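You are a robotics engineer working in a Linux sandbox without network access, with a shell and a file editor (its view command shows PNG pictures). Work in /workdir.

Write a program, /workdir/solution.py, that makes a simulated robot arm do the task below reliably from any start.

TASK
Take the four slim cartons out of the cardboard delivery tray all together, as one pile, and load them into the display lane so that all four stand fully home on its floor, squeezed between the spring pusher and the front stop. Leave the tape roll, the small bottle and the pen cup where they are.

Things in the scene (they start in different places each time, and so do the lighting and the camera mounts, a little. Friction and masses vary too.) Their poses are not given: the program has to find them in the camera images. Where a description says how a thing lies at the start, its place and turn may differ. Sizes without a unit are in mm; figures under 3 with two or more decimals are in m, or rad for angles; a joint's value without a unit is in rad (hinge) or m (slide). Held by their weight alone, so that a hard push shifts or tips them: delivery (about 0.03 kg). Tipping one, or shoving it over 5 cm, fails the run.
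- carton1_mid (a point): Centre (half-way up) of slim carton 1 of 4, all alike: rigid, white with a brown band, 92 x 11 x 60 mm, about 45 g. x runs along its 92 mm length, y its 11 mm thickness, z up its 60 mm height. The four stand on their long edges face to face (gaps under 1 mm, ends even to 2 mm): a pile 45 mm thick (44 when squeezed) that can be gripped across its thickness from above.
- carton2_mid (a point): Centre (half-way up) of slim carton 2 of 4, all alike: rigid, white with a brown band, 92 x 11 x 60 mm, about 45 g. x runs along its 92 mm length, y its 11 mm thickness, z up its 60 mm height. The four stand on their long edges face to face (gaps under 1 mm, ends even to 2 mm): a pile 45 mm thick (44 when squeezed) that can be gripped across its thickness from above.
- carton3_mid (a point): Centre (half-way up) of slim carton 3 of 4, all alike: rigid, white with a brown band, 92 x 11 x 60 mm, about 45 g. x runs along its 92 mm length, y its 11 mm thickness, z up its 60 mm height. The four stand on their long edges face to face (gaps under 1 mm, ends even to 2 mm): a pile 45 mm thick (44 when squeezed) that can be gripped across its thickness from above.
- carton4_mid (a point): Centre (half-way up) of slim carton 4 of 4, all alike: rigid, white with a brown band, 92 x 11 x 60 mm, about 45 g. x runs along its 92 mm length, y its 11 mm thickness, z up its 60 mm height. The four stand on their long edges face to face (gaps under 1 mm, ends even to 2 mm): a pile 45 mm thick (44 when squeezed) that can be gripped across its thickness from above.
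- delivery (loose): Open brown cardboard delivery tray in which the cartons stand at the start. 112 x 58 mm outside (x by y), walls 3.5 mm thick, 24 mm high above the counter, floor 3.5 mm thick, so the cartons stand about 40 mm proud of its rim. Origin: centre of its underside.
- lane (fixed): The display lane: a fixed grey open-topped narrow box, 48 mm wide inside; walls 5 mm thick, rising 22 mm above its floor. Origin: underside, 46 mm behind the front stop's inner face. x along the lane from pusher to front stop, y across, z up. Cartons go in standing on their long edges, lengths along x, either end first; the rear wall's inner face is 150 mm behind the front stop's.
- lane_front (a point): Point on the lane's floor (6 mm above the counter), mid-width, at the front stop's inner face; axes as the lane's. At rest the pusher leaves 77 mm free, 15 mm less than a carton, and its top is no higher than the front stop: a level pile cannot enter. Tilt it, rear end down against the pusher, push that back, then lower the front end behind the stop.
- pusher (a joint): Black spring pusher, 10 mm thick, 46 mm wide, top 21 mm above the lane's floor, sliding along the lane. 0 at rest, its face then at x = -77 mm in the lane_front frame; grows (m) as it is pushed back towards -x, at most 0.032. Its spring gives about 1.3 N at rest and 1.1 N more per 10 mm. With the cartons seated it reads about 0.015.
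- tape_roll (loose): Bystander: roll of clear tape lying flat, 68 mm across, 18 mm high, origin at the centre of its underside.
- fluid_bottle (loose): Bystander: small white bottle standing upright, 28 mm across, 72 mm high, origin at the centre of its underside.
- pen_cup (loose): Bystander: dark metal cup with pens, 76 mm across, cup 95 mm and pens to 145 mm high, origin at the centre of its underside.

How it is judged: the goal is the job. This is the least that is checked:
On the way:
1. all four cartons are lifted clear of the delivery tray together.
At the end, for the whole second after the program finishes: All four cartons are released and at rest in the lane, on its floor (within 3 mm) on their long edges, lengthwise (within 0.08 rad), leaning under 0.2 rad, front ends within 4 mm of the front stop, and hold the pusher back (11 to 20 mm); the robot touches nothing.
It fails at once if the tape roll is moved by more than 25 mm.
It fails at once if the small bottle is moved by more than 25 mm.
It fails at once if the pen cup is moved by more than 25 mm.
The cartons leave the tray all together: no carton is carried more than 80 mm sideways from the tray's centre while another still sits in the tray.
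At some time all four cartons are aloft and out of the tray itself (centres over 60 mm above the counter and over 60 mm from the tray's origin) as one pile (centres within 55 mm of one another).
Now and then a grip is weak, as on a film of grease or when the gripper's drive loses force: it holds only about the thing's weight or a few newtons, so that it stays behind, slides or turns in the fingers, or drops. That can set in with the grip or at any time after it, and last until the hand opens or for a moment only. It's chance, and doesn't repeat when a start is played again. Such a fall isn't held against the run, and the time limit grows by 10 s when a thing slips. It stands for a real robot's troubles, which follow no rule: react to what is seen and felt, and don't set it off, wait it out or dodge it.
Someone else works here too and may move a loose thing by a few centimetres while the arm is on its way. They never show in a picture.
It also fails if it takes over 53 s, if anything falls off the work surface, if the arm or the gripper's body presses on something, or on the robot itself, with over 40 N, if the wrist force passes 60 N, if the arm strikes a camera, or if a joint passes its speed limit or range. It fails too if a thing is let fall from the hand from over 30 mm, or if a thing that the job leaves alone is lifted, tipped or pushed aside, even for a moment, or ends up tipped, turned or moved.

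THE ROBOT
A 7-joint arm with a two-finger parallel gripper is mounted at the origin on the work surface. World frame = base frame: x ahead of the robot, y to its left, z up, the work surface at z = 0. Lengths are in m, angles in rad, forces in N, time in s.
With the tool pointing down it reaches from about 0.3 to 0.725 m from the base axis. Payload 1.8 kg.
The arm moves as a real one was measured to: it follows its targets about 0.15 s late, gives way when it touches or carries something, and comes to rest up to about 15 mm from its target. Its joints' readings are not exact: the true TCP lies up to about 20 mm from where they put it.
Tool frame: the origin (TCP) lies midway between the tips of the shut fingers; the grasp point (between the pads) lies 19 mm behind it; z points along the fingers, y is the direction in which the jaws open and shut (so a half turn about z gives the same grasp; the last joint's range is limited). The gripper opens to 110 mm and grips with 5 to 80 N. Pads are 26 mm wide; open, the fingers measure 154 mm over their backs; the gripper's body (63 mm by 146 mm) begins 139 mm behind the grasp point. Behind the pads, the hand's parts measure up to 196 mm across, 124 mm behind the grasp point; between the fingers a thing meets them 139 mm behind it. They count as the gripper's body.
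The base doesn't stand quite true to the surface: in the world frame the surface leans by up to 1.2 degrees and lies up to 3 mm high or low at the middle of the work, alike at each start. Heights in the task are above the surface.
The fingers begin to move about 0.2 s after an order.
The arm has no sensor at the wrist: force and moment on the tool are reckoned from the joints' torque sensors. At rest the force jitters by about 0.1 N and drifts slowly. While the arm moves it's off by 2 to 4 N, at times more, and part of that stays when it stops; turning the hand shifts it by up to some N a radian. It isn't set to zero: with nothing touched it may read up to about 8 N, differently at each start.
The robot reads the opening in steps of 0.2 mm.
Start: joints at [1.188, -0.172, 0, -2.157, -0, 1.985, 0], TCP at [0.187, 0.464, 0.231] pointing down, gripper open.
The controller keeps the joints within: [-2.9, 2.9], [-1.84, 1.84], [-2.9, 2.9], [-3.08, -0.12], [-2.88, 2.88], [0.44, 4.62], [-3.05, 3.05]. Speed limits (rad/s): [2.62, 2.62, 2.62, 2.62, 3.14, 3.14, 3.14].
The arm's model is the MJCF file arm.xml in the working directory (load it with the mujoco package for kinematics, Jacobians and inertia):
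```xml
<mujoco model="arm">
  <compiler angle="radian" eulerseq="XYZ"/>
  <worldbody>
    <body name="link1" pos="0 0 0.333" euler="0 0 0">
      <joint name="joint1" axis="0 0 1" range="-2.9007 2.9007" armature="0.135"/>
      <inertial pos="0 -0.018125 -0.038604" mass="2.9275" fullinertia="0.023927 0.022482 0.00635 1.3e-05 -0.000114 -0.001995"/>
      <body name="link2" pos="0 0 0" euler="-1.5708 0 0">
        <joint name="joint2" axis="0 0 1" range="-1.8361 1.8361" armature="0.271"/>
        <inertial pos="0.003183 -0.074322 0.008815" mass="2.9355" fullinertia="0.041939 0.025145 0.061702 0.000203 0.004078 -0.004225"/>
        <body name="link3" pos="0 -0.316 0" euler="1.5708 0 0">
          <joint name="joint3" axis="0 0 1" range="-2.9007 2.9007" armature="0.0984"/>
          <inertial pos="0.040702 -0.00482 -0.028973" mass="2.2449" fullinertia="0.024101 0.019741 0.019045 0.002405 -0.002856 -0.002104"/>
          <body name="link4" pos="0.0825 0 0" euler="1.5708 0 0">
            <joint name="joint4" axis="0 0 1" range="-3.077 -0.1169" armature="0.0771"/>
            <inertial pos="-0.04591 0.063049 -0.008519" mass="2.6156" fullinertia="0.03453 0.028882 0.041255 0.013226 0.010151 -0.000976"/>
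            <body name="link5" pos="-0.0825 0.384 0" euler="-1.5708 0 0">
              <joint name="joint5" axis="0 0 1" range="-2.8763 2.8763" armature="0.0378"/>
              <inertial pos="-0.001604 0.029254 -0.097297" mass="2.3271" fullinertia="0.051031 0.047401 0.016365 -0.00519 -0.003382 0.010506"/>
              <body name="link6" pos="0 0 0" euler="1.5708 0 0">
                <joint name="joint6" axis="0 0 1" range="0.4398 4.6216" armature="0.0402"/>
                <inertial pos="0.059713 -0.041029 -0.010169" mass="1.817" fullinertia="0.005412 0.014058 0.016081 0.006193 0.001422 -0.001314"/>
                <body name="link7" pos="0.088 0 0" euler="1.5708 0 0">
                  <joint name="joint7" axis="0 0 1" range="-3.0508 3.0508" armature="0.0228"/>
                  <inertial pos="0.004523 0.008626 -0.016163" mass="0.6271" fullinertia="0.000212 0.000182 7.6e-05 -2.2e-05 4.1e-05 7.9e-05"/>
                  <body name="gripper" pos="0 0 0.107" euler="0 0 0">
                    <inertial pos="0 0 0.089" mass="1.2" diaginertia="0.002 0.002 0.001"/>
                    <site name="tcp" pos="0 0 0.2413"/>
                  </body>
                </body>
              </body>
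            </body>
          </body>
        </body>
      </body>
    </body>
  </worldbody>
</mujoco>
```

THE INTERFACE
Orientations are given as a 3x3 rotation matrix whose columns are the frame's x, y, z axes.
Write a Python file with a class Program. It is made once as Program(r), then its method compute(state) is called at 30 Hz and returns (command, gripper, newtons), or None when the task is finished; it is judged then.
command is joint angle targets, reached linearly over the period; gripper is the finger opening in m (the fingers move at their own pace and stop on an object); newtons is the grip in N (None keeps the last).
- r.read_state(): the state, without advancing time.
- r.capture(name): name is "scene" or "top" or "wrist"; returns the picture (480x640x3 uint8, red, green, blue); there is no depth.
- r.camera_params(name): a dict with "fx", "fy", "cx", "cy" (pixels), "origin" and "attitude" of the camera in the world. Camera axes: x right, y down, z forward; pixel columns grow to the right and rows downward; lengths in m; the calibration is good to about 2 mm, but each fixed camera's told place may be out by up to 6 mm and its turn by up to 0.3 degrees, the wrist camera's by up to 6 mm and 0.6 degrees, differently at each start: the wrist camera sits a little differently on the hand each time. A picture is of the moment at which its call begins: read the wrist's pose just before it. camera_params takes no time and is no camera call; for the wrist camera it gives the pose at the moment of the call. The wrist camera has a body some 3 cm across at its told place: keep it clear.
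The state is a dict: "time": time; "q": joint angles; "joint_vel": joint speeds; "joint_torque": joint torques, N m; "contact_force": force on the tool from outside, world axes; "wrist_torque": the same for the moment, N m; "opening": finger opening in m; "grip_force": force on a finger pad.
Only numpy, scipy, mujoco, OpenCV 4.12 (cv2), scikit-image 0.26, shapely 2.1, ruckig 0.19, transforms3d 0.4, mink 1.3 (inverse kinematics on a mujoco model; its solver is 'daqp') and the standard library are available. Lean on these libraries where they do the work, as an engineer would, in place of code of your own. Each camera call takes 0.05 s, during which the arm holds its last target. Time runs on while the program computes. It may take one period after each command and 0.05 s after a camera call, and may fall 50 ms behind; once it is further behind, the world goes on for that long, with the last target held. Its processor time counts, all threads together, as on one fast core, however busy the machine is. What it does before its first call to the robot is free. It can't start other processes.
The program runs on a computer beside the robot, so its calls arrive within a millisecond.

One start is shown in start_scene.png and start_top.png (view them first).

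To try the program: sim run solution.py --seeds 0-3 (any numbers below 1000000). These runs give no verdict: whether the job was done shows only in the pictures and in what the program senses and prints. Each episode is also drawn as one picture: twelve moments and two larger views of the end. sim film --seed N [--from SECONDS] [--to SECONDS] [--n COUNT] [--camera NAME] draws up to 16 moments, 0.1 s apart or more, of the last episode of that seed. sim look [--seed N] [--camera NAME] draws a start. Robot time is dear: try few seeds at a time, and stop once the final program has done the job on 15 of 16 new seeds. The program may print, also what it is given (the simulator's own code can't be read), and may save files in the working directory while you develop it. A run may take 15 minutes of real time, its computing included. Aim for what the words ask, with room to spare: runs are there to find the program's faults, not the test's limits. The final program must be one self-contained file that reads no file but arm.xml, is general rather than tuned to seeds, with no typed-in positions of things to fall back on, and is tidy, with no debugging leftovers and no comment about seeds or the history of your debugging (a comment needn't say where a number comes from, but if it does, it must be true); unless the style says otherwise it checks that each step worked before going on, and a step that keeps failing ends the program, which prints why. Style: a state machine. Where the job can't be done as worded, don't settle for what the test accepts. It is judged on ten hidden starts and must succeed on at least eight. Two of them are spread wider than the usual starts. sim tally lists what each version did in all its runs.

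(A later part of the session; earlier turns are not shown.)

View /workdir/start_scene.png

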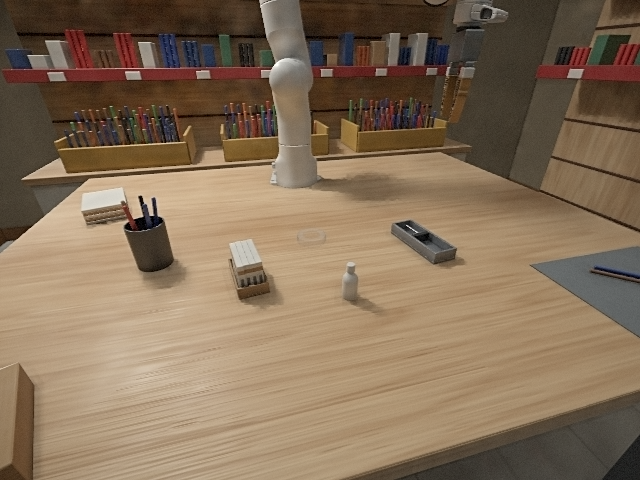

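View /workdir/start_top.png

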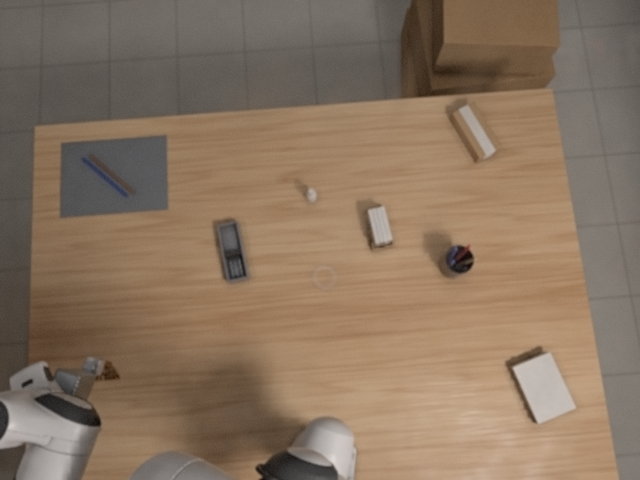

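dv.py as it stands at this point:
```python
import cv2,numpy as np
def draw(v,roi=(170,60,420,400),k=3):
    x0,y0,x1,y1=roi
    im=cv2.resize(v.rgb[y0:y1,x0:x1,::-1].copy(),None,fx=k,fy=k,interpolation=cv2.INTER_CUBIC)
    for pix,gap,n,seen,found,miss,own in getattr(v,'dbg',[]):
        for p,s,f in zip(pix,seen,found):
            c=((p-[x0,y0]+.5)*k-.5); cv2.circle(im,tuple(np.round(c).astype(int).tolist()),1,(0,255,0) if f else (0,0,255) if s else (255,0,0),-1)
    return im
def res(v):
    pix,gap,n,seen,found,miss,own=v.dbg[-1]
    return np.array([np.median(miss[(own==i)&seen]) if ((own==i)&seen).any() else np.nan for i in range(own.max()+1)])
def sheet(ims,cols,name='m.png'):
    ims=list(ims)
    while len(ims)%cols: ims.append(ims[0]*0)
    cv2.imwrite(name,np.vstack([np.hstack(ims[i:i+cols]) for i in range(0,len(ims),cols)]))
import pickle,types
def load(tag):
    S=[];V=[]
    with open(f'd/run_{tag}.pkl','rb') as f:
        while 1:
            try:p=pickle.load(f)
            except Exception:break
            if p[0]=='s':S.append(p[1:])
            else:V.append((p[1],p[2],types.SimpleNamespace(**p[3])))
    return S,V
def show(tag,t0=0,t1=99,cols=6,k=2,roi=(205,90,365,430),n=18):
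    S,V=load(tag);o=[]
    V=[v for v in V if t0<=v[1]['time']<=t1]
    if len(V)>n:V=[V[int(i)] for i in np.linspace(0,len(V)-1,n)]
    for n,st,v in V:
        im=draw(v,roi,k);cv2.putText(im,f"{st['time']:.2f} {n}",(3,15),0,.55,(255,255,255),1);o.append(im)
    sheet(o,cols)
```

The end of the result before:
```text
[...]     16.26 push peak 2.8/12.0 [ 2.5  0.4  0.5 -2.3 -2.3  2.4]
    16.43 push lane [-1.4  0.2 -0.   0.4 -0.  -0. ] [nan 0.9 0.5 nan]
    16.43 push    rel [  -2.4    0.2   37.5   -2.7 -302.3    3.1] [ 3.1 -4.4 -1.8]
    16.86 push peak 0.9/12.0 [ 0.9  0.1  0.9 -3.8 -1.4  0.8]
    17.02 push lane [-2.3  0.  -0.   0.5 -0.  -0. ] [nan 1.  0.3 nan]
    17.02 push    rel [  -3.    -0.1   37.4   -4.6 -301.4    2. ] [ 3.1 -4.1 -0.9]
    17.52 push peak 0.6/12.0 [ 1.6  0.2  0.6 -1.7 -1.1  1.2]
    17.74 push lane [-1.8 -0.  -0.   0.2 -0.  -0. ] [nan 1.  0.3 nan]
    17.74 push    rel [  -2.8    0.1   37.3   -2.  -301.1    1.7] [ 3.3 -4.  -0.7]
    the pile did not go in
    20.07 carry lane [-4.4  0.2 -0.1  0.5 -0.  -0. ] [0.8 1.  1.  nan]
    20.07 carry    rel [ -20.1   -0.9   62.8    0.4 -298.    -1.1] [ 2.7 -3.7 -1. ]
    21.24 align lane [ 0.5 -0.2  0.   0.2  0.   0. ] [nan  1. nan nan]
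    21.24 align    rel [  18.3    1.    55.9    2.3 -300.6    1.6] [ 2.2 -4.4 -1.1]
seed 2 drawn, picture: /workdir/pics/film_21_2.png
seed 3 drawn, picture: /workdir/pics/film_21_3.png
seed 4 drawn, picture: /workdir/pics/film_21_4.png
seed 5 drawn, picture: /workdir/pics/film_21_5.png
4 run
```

```bash
cd /workdir; cat > t10.py <<'E'
from dv import *
o=[]
for tag in ['501_-309','440_258','638_-121']:
    S,V=load(tag);V=[v for v in V if v[0] in('level','seat','verify')]
    for v in ([v for v in V if v[0]=='level'][-1],V[-1]): o.append(draw(v[2],(230,145,350,225),5))
S,V=load('416_267')
for v in ([v for v in V if v[0]=='carry' and v[1]['time']<13][-1],[v for v in V if v[0]=='push'][-1],V[0]): o.append(draw(v[2],(230,145,350,225),5))
sheet(o,3);cv2.imwrite('m2.png',draw(V[0][2],(0,0,640,480),2))
E
python t10.py
```

View /workdir/m.png

View /workdir/m2.png

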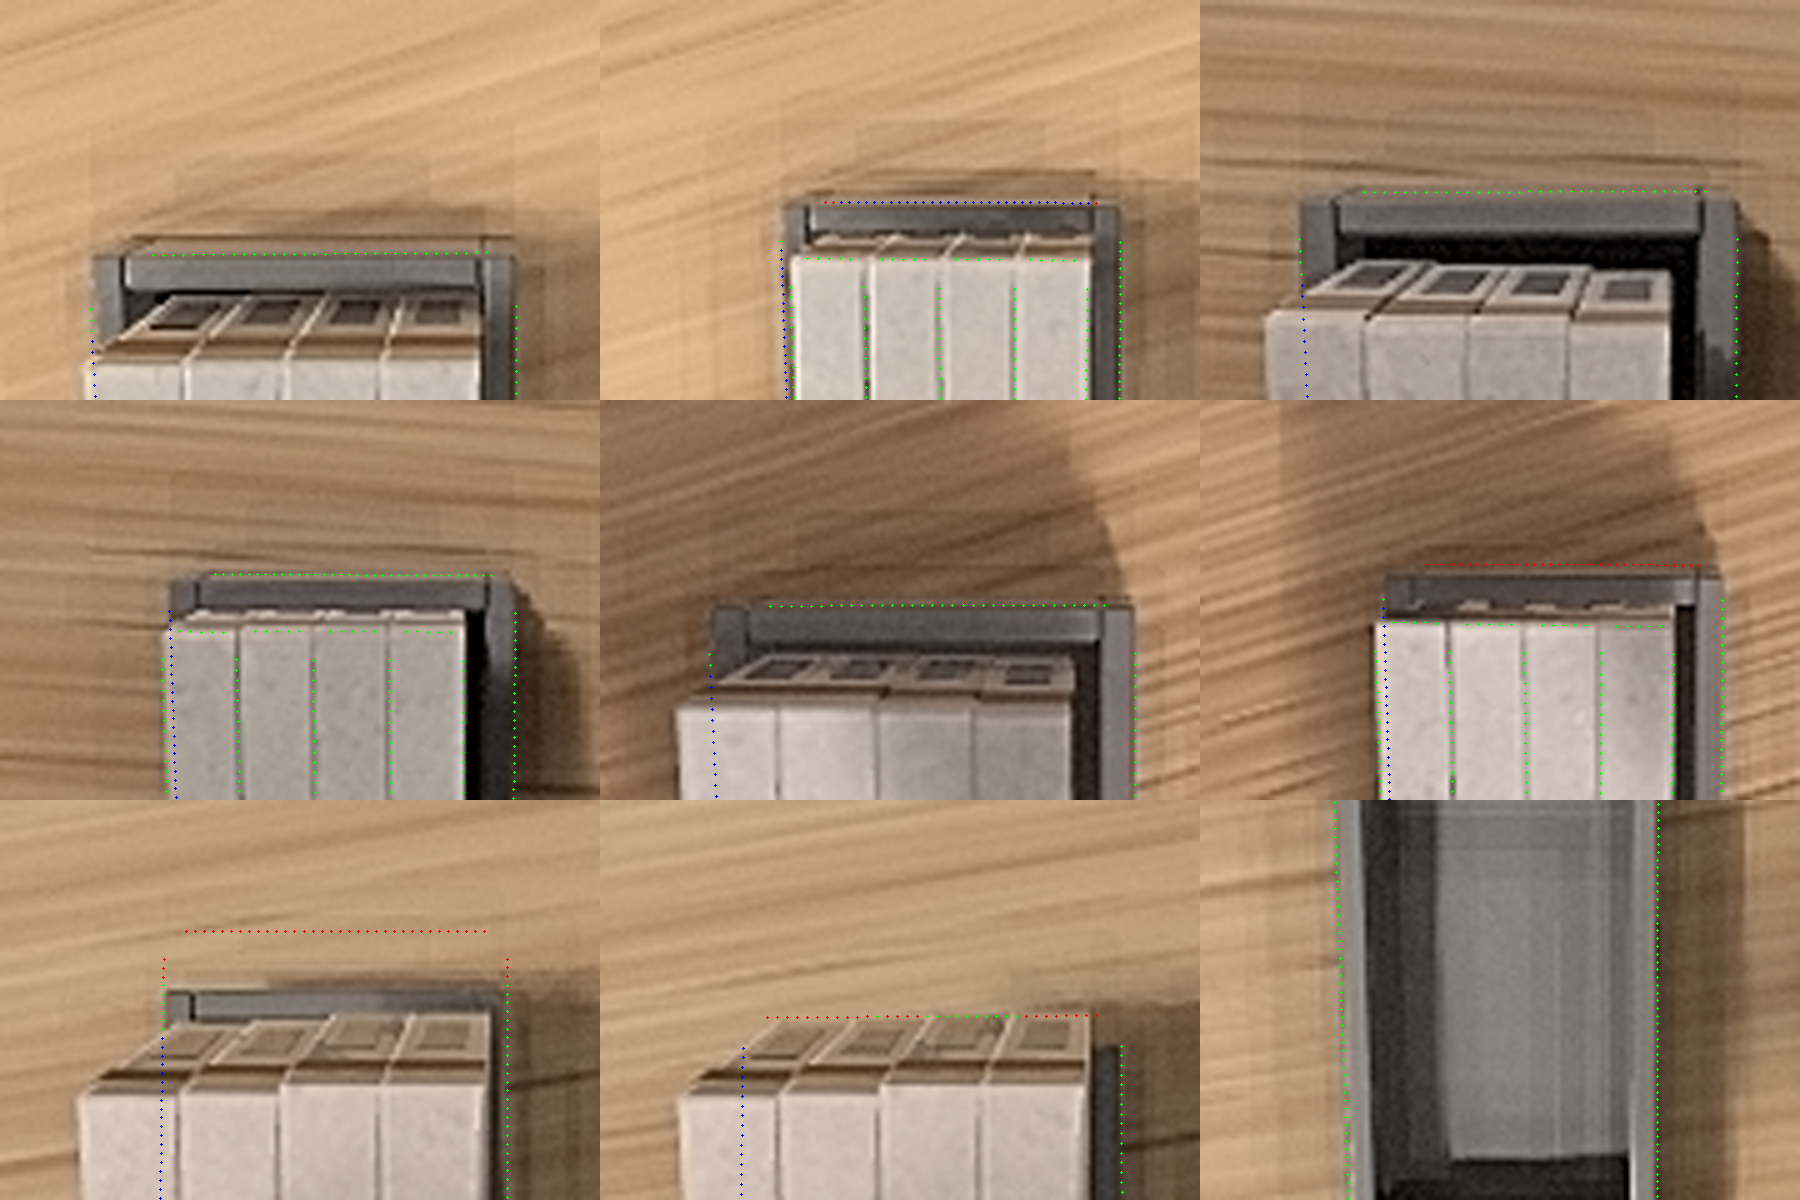

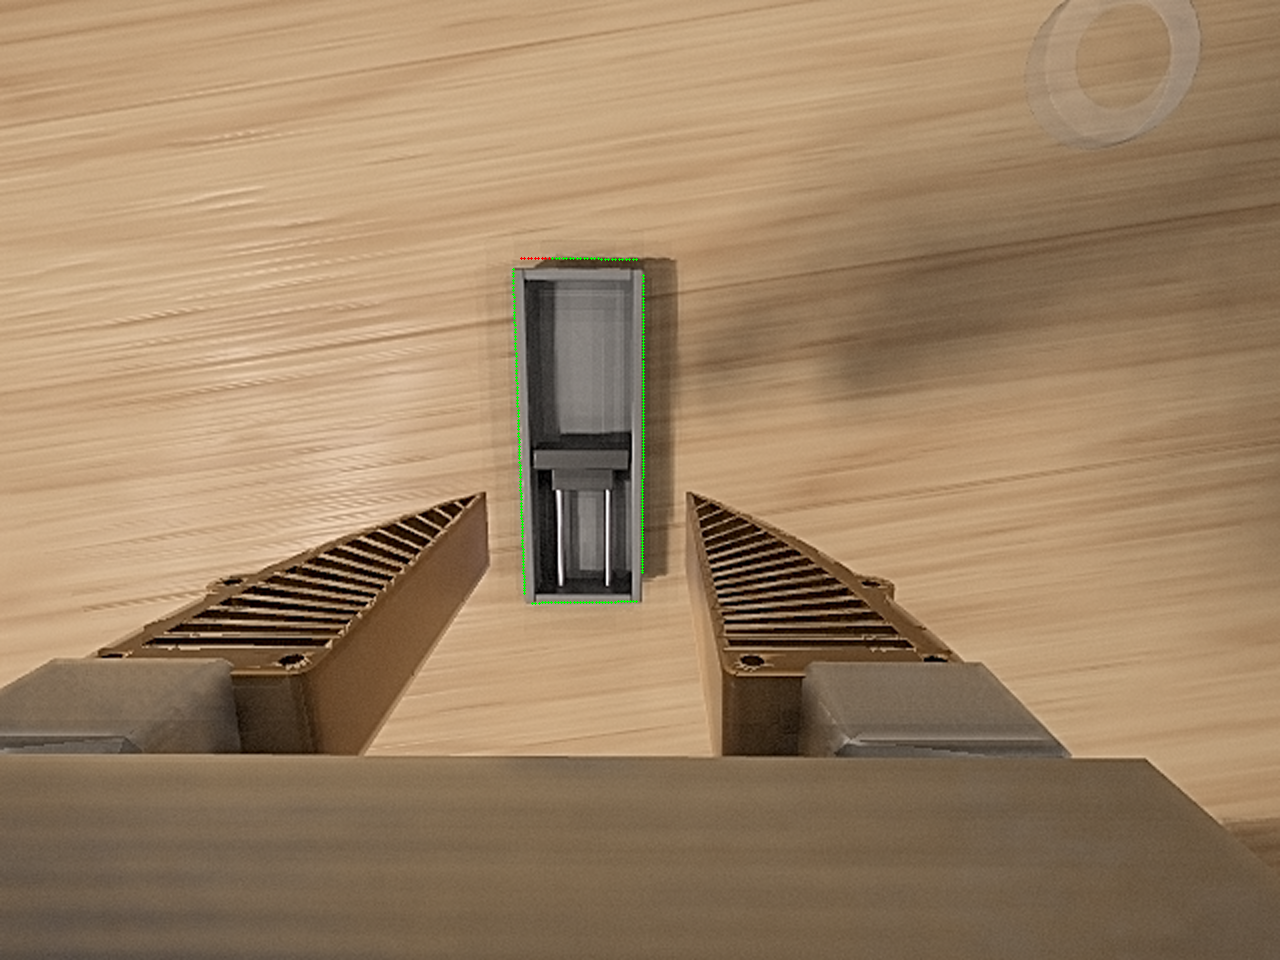

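```bash
cd /workdir; df -h . | tail -1; cat > t11.py <<'E'
exec(open('a_head.py').read()+open('b_vis.py').read())
from dv import *
np.set_printoptions(precision=1,suppress=True,linewidth=200)
def pale(r): return -saturation(r)
for tag,G in [('501_-309',[502.9,-324.6,16.9,-296.8,-14.5,-4.3]),('440_258',[454.7,269.9,12.8,50.4,-15.1,-1.8]),('638_-121',[658.7,-126.9,15.5,-294.8,-21.7,4.]),('416_267',[431.5,275.3,17.8,-157.6,7.6,38.1])]:
    S,V=load(tag);w=V[0][2];G=np.array(G)*1e-3;G=frame(G[:3],*G[3:])
    v=View(w.rgb,dict(fx=w.K[0,0],fy=w.K[1,1],cx=w.K[0,2],cy=w.K[1,2]),w.pose);E=lane_edges((inv(G)@v.pose)[:3,3]);print((inv(G)@v.pose)[:3,3]*1e3)
    F=v.fit(pale,E,G,[0.01, 0.01, 0.015, 0.015, 0.015, 0.1],10);print(coordinates(inv(G)@F.pose)*1e3,F.support,res(v))
    F=v.fit(greyness,E,F.pose,[0.01, 0.01, 0.015, 0.015, 0.015, 0.1],2);print(coordinates(inv(G)@F.pose)*1e3,F.support,res(v))
E
python t11.py
```

```text
/dev/vda        252G  2.3G   79G   3% /
[ -1.5  -8.5 341.1]
[ 0.3  0.1 -1.1 -1.  -6.4 -6.5] [1.  0.9 0.6 0.9] [ 0.   0.  -0.2 -0.1]
[ 0.1 -0.2  0.9 -0.2 -7.5 -9.7] [1.  0.7 1.  1. ] [-0. -0.  0.  0.]
[-14.9 -34.6 341.3]
[ 0.  -0.1 -0.5  0.   0.3 24.7] [1.  1.  0.9 0.9] [-0.1 -0.1  0.4  0.1]
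[  0.2  -0.2   2.   -1.9 -14.1  10.5] [1. 1. 1. 1.] [ 0.   0.  -0.  -0.1]
[-21.  -20.8 344.9]
[-0.3  0.3 -3.5 -1.5  6.  -8.2] [0.9 1.  1.  0.7] [-0.1 -0.2  0.1  0.3]
[ 0.1 -0.1  0.9 -0.3 -7.5 -4.5] [1. 1. 1. 1.] [ 0.   0.1 -0.1 -0.1]
[-26.  -18.6 342.6]
[-2.9  0.7 -8.3 -2.6 -7.1 -2.9] [1.  1.  0.9 1. ] [ 0. -0. -0. -0.]
[ -2.8   0.5  -4.9  -2.  -16.9  -6.1] [1.  1.  0.9 1. ] [0. 0. 0. 0.]
```

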